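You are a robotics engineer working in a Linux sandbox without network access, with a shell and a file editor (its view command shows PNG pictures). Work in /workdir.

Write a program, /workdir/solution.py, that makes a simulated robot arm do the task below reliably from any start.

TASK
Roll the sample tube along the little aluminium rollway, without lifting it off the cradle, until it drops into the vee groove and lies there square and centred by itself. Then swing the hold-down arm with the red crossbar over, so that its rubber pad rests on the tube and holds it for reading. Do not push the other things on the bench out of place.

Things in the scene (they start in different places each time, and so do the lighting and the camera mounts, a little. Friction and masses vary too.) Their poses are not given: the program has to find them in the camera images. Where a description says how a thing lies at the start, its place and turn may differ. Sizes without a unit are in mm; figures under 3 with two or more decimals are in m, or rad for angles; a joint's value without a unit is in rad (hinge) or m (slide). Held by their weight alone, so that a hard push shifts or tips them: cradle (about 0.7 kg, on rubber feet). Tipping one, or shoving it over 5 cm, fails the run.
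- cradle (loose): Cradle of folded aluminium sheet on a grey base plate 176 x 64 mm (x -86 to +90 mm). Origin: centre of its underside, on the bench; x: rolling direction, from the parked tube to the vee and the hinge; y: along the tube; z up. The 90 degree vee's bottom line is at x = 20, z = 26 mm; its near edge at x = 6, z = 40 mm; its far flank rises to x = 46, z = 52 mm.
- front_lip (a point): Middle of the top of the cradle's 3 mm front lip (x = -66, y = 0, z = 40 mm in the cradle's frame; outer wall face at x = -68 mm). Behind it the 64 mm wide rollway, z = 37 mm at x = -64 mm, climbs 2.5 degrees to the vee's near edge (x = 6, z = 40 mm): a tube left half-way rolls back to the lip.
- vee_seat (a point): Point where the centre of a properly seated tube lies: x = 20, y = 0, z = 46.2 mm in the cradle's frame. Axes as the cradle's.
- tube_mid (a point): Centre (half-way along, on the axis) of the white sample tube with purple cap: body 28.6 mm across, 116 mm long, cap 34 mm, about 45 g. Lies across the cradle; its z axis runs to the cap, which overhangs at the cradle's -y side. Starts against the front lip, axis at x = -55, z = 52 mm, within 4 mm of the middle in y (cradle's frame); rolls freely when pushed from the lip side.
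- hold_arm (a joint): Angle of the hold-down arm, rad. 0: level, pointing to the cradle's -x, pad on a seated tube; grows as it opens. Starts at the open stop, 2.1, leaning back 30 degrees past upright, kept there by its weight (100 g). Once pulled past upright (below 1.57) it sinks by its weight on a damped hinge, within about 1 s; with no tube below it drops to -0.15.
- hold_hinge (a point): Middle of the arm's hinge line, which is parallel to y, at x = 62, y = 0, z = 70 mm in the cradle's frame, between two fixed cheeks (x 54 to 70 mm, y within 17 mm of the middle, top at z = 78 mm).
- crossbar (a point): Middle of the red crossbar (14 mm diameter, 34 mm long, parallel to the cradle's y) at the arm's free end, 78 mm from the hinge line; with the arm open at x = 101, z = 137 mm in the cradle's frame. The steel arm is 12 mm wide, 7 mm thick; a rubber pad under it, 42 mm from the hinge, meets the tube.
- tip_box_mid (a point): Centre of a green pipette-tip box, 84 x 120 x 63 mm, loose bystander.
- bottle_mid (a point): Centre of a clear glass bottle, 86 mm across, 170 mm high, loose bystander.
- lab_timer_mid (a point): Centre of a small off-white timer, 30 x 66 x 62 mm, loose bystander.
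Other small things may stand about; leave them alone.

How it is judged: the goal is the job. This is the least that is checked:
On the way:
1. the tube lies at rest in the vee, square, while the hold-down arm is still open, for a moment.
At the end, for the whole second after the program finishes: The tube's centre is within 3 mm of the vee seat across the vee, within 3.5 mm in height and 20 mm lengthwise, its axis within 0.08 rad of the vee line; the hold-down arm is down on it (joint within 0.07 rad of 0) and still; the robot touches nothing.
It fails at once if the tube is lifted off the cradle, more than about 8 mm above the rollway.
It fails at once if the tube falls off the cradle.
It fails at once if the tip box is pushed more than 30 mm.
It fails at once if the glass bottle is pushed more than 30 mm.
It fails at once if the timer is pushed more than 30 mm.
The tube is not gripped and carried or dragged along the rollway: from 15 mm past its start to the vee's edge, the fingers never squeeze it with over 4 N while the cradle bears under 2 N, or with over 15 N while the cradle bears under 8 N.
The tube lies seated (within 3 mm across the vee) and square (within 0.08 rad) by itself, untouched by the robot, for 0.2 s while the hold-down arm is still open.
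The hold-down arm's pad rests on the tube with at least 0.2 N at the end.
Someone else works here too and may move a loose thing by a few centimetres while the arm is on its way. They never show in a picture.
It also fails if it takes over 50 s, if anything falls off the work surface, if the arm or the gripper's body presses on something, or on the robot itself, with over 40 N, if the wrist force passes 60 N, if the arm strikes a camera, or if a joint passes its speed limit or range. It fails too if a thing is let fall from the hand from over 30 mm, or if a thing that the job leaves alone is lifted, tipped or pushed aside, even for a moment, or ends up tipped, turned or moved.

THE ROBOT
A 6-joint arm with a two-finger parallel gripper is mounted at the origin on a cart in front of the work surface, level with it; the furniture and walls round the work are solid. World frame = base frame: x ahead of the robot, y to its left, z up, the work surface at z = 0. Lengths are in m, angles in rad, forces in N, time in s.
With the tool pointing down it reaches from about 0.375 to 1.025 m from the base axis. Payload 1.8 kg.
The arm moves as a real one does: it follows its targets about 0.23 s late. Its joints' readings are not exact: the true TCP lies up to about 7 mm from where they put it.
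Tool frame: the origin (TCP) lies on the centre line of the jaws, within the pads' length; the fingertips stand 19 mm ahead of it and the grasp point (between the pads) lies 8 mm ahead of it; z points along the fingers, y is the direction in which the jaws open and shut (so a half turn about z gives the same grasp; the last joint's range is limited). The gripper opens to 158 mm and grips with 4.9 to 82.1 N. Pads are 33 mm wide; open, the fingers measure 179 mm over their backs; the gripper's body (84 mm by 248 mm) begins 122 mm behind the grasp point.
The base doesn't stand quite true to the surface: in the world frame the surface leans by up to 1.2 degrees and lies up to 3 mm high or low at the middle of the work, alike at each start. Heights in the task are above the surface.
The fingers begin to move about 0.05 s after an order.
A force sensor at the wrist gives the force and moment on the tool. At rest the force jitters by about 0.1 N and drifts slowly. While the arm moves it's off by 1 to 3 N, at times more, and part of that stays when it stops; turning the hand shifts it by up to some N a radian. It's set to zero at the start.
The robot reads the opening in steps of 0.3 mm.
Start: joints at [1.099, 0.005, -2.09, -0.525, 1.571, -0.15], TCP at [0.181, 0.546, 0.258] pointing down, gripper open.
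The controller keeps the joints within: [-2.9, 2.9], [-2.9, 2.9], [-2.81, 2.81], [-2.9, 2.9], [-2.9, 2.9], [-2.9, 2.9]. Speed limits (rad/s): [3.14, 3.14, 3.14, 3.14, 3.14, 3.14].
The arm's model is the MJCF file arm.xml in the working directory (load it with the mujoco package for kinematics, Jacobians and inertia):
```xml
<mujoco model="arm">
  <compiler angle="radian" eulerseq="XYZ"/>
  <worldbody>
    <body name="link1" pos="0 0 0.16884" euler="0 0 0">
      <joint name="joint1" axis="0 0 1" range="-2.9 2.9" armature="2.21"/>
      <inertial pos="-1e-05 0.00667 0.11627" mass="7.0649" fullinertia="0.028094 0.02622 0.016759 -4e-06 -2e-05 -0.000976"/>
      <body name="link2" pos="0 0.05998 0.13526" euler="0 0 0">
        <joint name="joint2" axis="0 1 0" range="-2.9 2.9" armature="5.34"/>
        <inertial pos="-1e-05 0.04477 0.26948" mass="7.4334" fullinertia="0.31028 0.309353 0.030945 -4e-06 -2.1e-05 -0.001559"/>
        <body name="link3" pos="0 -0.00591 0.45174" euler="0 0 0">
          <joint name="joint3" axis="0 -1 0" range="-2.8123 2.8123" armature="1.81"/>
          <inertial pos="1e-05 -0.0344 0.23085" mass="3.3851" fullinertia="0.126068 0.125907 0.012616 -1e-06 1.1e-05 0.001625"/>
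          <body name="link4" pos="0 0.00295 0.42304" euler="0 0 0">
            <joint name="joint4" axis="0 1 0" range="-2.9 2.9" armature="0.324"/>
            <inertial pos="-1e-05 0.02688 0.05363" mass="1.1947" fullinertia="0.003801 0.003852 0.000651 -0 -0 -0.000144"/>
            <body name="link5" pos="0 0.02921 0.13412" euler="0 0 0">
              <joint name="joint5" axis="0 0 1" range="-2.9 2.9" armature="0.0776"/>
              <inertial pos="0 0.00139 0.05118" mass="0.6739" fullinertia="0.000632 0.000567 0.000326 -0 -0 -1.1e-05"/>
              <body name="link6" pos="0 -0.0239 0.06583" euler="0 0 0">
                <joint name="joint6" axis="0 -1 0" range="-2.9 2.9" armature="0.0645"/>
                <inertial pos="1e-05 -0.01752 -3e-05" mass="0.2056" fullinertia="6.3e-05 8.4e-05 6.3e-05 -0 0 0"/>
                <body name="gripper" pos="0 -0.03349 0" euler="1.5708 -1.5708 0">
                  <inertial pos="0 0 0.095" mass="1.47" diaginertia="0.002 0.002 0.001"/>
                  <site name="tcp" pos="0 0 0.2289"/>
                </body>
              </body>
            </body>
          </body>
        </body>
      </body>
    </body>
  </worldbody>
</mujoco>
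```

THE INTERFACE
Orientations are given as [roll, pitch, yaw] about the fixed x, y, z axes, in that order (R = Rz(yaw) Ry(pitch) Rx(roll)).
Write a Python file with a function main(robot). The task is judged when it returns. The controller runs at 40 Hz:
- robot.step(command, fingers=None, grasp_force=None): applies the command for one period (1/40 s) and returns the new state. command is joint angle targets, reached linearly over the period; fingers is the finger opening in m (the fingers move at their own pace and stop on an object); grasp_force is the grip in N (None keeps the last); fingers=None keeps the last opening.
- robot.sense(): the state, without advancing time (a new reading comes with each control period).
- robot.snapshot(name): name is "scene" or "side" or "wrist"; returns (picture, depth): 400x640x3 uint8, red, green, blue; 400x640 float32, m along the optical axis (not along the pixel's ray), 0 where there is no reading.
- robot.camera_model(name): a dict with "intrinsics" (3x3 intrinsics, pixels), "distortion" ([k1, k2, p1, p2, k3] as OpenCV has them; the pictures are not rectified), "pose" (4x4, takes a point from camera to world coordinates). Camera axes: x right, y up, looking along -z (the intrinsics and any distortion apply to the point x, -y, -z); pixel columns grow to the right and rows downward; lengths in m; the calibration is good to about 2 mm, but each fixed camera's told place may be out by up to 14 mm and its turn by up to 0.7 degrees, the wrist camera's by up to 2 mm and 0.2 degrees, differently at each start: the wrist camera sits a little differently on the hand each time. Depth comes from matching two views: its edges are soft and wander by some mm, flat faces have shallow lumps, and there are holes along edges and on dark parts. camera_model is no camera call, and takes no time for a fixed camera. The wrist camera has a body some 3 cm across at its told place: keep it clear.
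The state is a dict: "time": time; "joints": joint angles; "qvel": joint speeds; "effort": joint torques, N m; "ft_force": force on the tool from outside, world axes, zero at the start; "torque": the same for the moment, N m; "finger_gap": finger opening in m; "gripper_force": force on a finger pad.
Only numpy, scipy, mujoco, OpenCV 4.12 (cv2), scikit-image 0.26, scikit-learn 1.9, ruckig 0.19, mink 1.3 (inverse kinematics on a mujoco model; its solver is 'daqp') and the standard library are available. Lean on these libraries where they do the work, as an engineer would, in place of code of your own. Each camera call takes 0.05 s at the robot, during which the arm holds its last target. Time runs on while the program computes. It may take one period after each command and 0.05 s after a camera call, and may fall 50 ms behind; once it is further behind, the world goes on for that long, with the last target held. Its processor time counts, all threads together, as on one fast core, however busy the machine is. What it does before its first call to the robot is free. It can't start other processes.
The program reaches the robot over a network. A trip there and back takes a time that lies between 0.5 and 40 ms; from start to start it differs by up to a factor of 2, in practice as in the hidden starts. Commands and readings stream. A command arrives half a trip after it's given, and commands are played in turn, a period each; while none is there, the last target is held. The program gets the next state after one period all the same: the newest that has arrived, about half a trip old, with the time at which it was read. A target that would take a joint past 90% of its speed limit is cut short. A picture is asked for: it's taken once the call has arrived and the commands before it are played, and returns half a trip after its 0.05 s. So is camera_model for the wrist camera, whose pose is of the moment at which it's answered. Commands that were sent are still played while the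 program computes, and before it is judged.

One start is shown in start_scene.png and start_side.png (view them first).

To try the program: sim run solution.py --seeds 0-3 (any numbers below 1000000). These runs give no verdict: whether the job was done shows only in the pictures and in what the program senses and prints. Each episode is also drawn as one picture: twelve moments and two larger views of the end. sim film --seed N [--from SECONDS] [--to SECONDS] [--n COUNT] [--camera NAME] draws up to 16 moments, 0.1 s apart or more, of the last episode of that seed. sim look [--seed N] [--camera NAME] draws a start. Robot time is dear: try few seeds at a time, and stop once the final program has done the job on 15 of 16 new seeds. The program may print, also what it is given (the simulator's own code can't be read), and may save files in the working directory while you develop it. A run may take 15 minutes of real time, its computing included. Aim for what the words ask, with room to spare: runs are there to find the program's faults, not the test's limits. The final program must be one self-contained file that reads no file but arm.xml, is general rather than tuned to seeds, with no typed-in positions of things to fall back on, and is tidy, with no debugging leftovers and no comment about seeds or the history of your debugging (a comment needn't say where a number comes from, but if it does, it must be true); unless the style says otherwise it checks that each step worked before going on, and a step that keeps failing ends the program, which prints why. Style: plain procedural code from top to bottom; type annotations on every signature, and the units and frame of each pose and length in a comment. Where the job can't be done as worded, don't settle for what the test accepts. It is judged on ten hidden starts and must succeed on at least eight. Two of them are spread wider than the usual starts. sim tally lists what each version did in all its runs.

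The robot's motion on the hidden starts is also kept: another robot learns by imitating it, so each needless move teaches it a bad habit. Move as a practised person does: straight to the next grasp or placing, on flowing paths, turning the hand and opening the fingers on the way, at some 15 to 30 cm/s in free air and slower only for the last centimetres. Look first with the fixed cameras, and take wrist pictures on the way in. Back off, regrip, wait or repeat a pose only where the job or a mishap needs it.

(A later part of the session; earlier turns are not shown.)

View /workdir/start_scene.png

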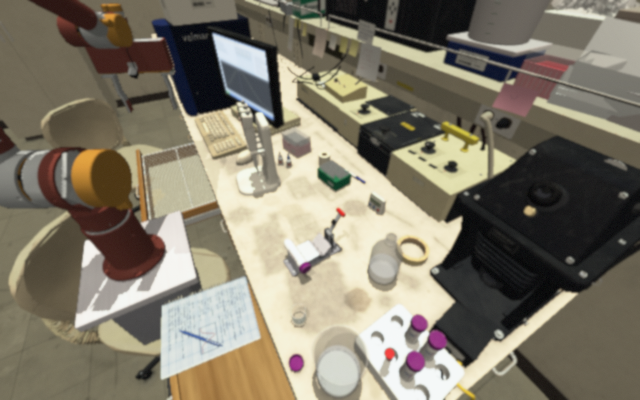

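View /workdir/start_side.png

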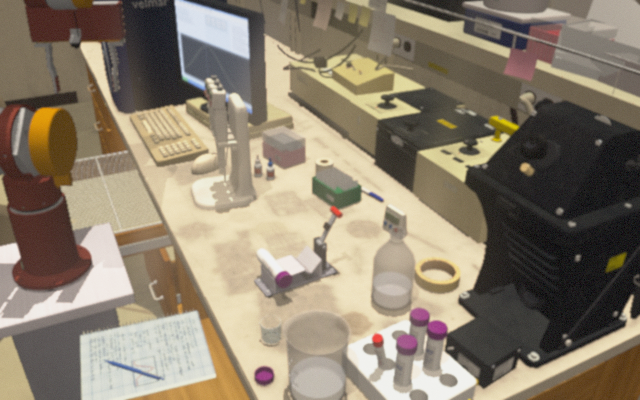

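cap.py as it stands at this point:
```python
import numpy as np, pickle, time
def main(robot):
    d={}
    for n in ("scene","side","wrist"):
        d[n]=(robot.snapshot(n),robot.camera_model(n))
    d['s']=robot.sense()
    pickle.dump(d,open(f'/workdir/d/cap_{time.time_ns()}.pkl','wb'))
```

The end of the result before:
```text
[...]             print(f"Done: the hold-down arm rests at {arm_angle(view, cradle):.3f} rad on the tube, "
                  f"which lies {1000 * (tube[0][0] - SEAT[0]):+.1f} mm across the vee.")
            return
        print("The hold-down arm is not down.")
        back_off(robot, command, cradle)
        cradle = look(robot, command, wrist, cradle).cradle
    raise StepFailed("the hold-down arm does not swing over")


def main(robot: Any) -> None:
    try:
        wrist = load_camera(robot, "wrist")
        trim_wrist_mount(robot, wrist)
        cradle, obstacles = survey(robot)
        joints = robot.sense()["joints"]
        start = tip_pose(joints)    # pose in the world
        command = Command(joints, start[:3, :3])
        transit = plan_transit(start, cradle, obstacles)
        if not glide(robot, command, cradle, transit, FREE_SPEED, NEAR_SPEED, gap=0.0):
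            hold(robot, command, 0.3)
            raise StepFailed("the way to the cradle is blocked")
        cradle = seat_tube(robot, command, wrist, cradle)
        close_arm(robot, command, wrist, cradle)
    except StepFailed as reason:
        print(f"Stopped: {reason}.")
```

```bash
cd /workdir; python - <<'E'
import pickle,glob,numpy as np,solution as S
np.set_printoptions(precision=3,suppress=True,linewidth=200)
class R:
    def __init__(s,d):s.d=d
    def camera_model(s,n):return s.d[n][1]
    def snapshot(s,n):return s.d[n][0]
    def sense(s):return s.d['s']
for f in sorted(glob.glob('d/cap_*'))[:8]:
    r=R(pickle.load(open(f,'rb')))
    for n in('scene','side'):
        v=S.take_view(r,S.load_camera(r,n));print(n,S.find_blobs(v,S.red_pixels(v),.137,10),S.find_blobs(v,S.purple_pixels(v),.052,12))
E
sim run solution.py --seeds 100-107 | grep -v 'drawn\|printed'
```

```text
scene [array([ 0.596, -0.164,  0.137]), array([ 0.458, -0.616,  0.137])] [array([ 0.442, -0.225,  0.052])]
side [] [array([ 0.437, -0.228,  0.052])]
scene [array([ 0.579, -0.29 ,  0.137]), array([ 0.466, -0.61 ,  0.137])] [array([ 0.424, -0.354,  0.052])]
side [array([ 0.05 , -0.002,  0.137]), array([ 0.583, -0.298,  0.137])] [array([ 0.429, -0.362,  0.052])]
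scene [array([ 0.585, -0.115,  0.137]), array([ 0.47 , -0.613,  0.137])] [array([ 0.453, -0.218,  0.052])]
side [] [array([ 0.452, -0.228,  0.052])]
scene [array([ 0.557, -0.256,  0.137]), array([0.041, 0.021, 0.137]), array([ 0.458, -0.604,  0.137])] [array([ 0.407, -0.316,  0.052])]
side [] [array([ 0.421, -0.315,  0.052])]
scene [array([ 0.687, -0.099,  0.137]), array([ 0.456, -0.612,  0.137])] [array([ 0.54 , -0.171,  0.052])]
side [array([ 0.688, -0.097,  0.137])] [array([ 0.543, -0.178,  0.052])]
scene [array([ 0.661, -0.273,  0.137]), array([ 0.466, -0.614,  0.137])] [array([ 0.524, -0.365,  0.052])]
side [array([ 0.033, -0.041,  0.137])] [array([ 0.516, -0.366,  0.052])]
scene [array([ 0.664, -0.232,  0.137]), array([ 0.47 , -0.607,  0.137])] [array([ 0.502, -0.264,  0.052])]
side [] [array([ 0.504, -0.269,  0.052])]
scene [array([ 0.64 , -0.102,  0.137]), array([ 0.452, -0.611,  0.137])] [array([ 0.476, -0.109,  0.052])]
side [array([ 0.635, -0.092,  0.137]), array([ 0.015, -0.001,  0.137]), array([-0.062,  0.003,  0.137]), array([ 0.001, -0.021,  0.137]), array([ 0.026, -0.048,  0.137]), array([ 0.035, -0.05 ,  0.137]), array([ 0.009, -0.048,  0.137])] [array([ 0.472, -0.108,  0.052])]
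seed 100: stopped at 3.11 s: the arm or the gripper's body pressed on something with over 40 N (3.11 s, 0.05 s of it while the program computed)
  peaks (forces smoothed over 0.04 s; joint_speed as a share of its limit): {'wrist_N': 50.17, 'joint_speed': 0.77}
seed 101: ran (9.98 s, 0.1 s of it while the program computed)
  peaks (forces smoothed over 0.04 s; joint_speed as a share of its limit): {'wrist_N': 2.93, 'joint_speed': 0.28}
    The tube lies in the vee, +2.8 mm from the middle lengthwise and +0.010 rad from square.
    Done: the hold-down arm rests at 0.010 rad on the tube, which lies -1.1 mm across the vee.
seed 102: ran (10.14 s, 0.07 s of it while the program computed)
  peaks (forces smoothed over 0.04 s; joint_speed as a share of its limit): {'wrist_N': 2.95, 'joint_speed': 0.27}
    The tube lies in the vee, +2.7 mm from the middle lengthwise and +0.008 rad from square.
    Done: the hold-down arm rests at 0.009 rad on the tube, which lies -0.6 mm across the vee.
seed 103: ran (10.46 s, 0.11 s of it while the program computed)
  peaks (forces smoothed over 0.04 s; joint_speed as a share of its limit): {'wrist_N': 2.95, 'joint_speed': 0.24}
    The tube lies in the vee, -3.6 mm from the middle lengthwise and +0.021 rad from square.
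    Done: the hold-down arm rests at 0.012 rad on the tube, which lies -1.1 mm across the vee.
seed 104: ran (10.07 s, 0.05 s of it while the program computed)
  peaks (forces smoothed over 0.04 s; joint_speed as a share of its limit): {'wrist_N': 2.97, 'joint_speed': 0.25}
    The tube lies in the vee, -6.9 mm from the middle lengthwise and -0.002 rad from square.
    Done: the hold-down arm rests at 0.010 rad on the tube, which lies -0.9 mm across the vee.
seed 105: ran (9.87 s, 0.05 s of it while the program computed)
  peaks (forces smoothed over 0.04 s; joint_speed as a share of its limit): {'wrist_N': 2.85, 'joint_speed': 0.28}
    The tube lies in the vee, -2.1 mm from the middle lengthwise and +0.011 rad from square.
    Done: the hold-down arm rests at -0.009 rad on the tube, which lies -0.3 mm across the vee.
seed 106: ran (10.09 s, 0.06 s of it while the program computed)
  peaks (forces smoothed over 0.04 s; joint_speed as a share of its limit): {'wrist_N': 3.04, 'joint_speed': 0.24}
    Stopped: the wrist camera does not show the open cradle with its tube.
seed 107: ran (10.06 s, 0.07 s of it while the program computed)
  peaks (forces smoothed over 0.04 s; joint_speed as a share of its limit): {'wrist_N': 3.08, 'joint_speed': 0.27}
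    The tube lies in the vee, -3.5 mm from the middle lengthwise and +0.023 rad from square.
    Done: the hold-down arm rests at -0.005 rad on the tube, which lies -0.4 mm across the vee.
8 run
```

```bash
cd /workdir; cp $(ls -t pics/film_*_100.png|head -1) a.png; cp $(ls -t pics/film_*_106.png|head -1) b.png
```

View /workdir/a.png

View /workdir/b.png

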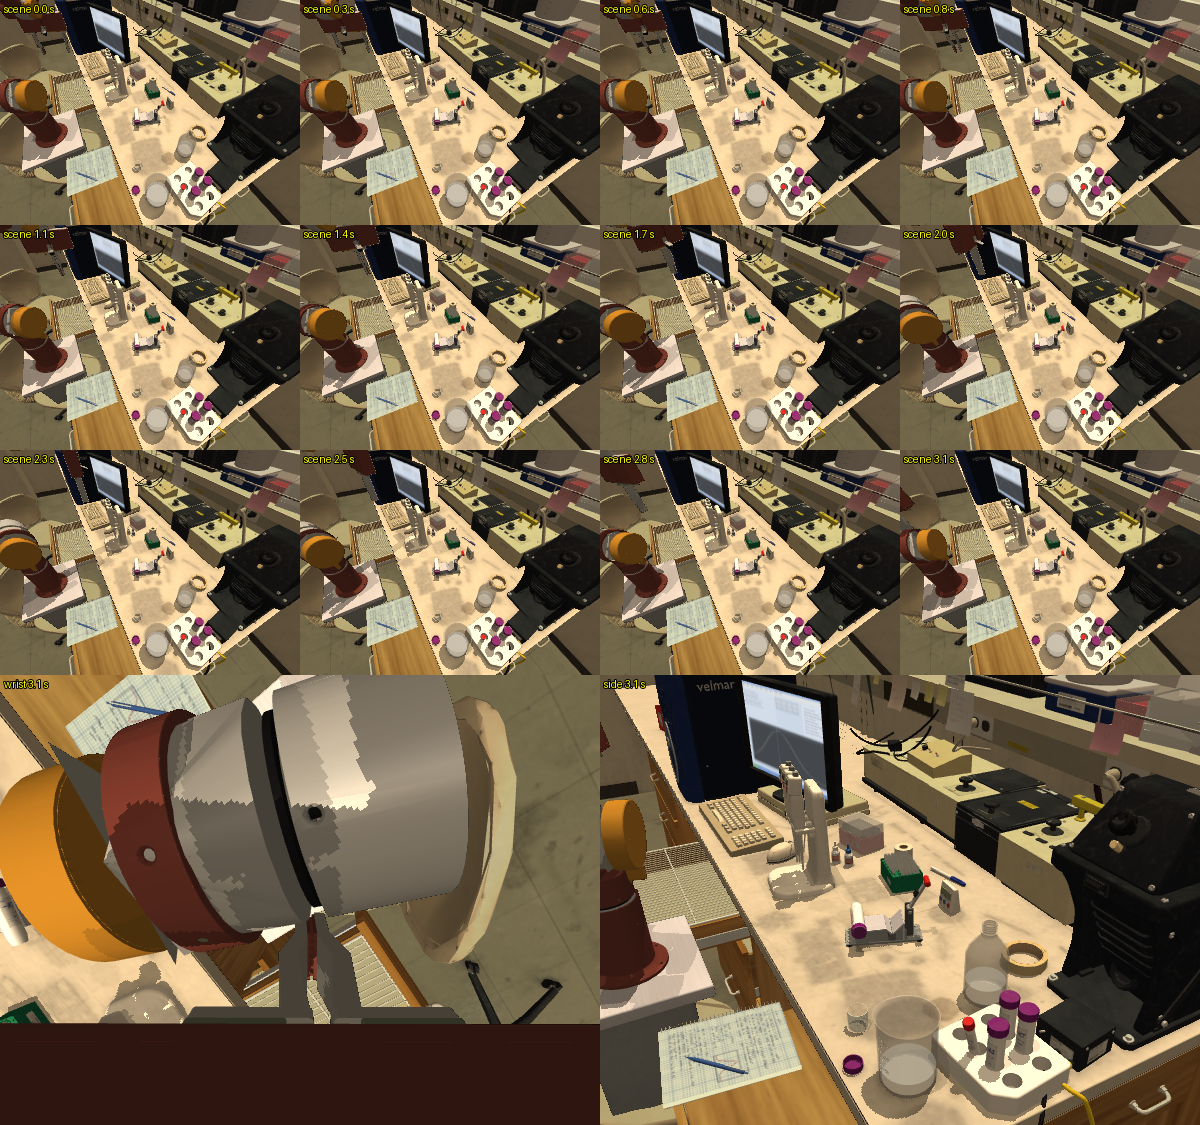

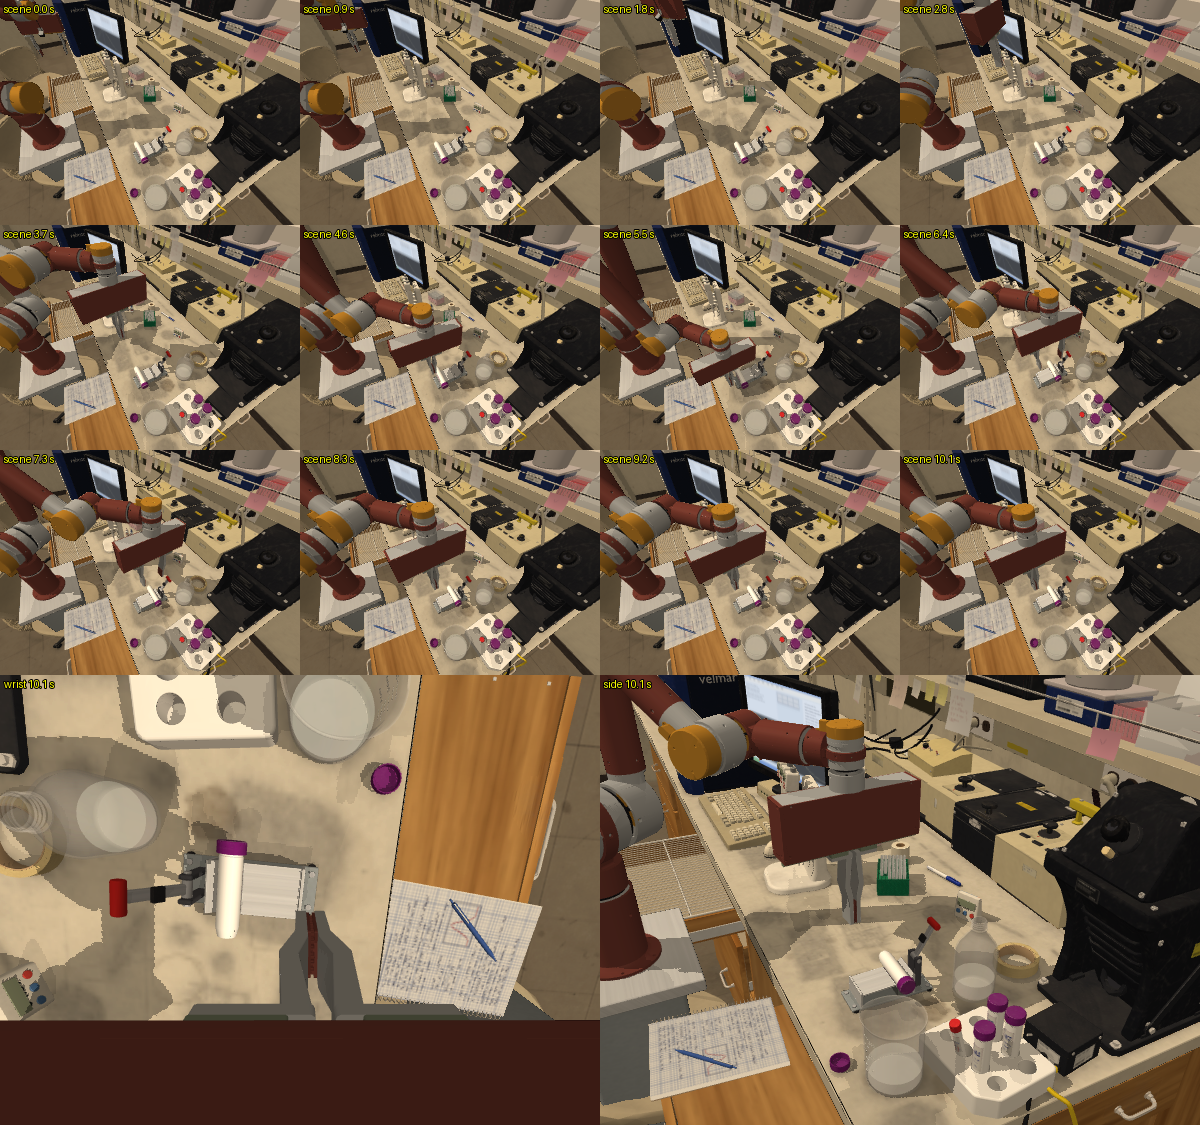

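```bash
cd /workdir; sim film --seed 106 --from 3.6 --to 6.6 --n 16 --camera wrist; cp $(ls -t pics/part_*|head -1) a.png; cat solution.py tail.py > dev.py; sim run dev.py --seeds 106; sim run cap.py --seeds 100 | head -1
```

View /workdir/a.png

```text
picture: /workdir/pics/part_7_106.png
seed 106: ran (10.16 s, 0.1 s of it while the program computed)
  peaks (forces smoothed over 0.04 s; joint_speed as a share of its limit): {'wrist_N': 3.09, 'joint_speed': 0.24}
  printed:
    rough [ 464.6 -365.4    0. ] -0.047
    4.08 [ 472.8 -365.9    5. ] -0.083 tube [-57.3  -8.1  51.8] -0.057 capy [-58.1] tip [-86.7  27.1 195.6]
    4.62 [ 473.9 -365.7    4.4] 0.018 tube [-59.3  -1.6  51.7] 0.037 capy [-51.6] tip [-85.5   5.9 124.9]
    6.44 [ 474.6 -363.3    3.5] 0.076 tube [16.5 -3.4 46.4] 0.099 capy [-53.4] tip [ -4.5  -3.5 147.2]
    6.76 none
    8.03 none
    8.85 none
    Stopped: the wrist camera does not show the open cradle with its tube.
    log 137184210717
    touch t 5.72 [-80.   -0.4  48.1] v [255.4 -13.6 162.3] low [-114.8   -0.9   30.3] r 0.538
seed 106 drawn, picture: /workdir/pics/film_44_106.png
1 run
seed 100: ran (1.52 s)
```

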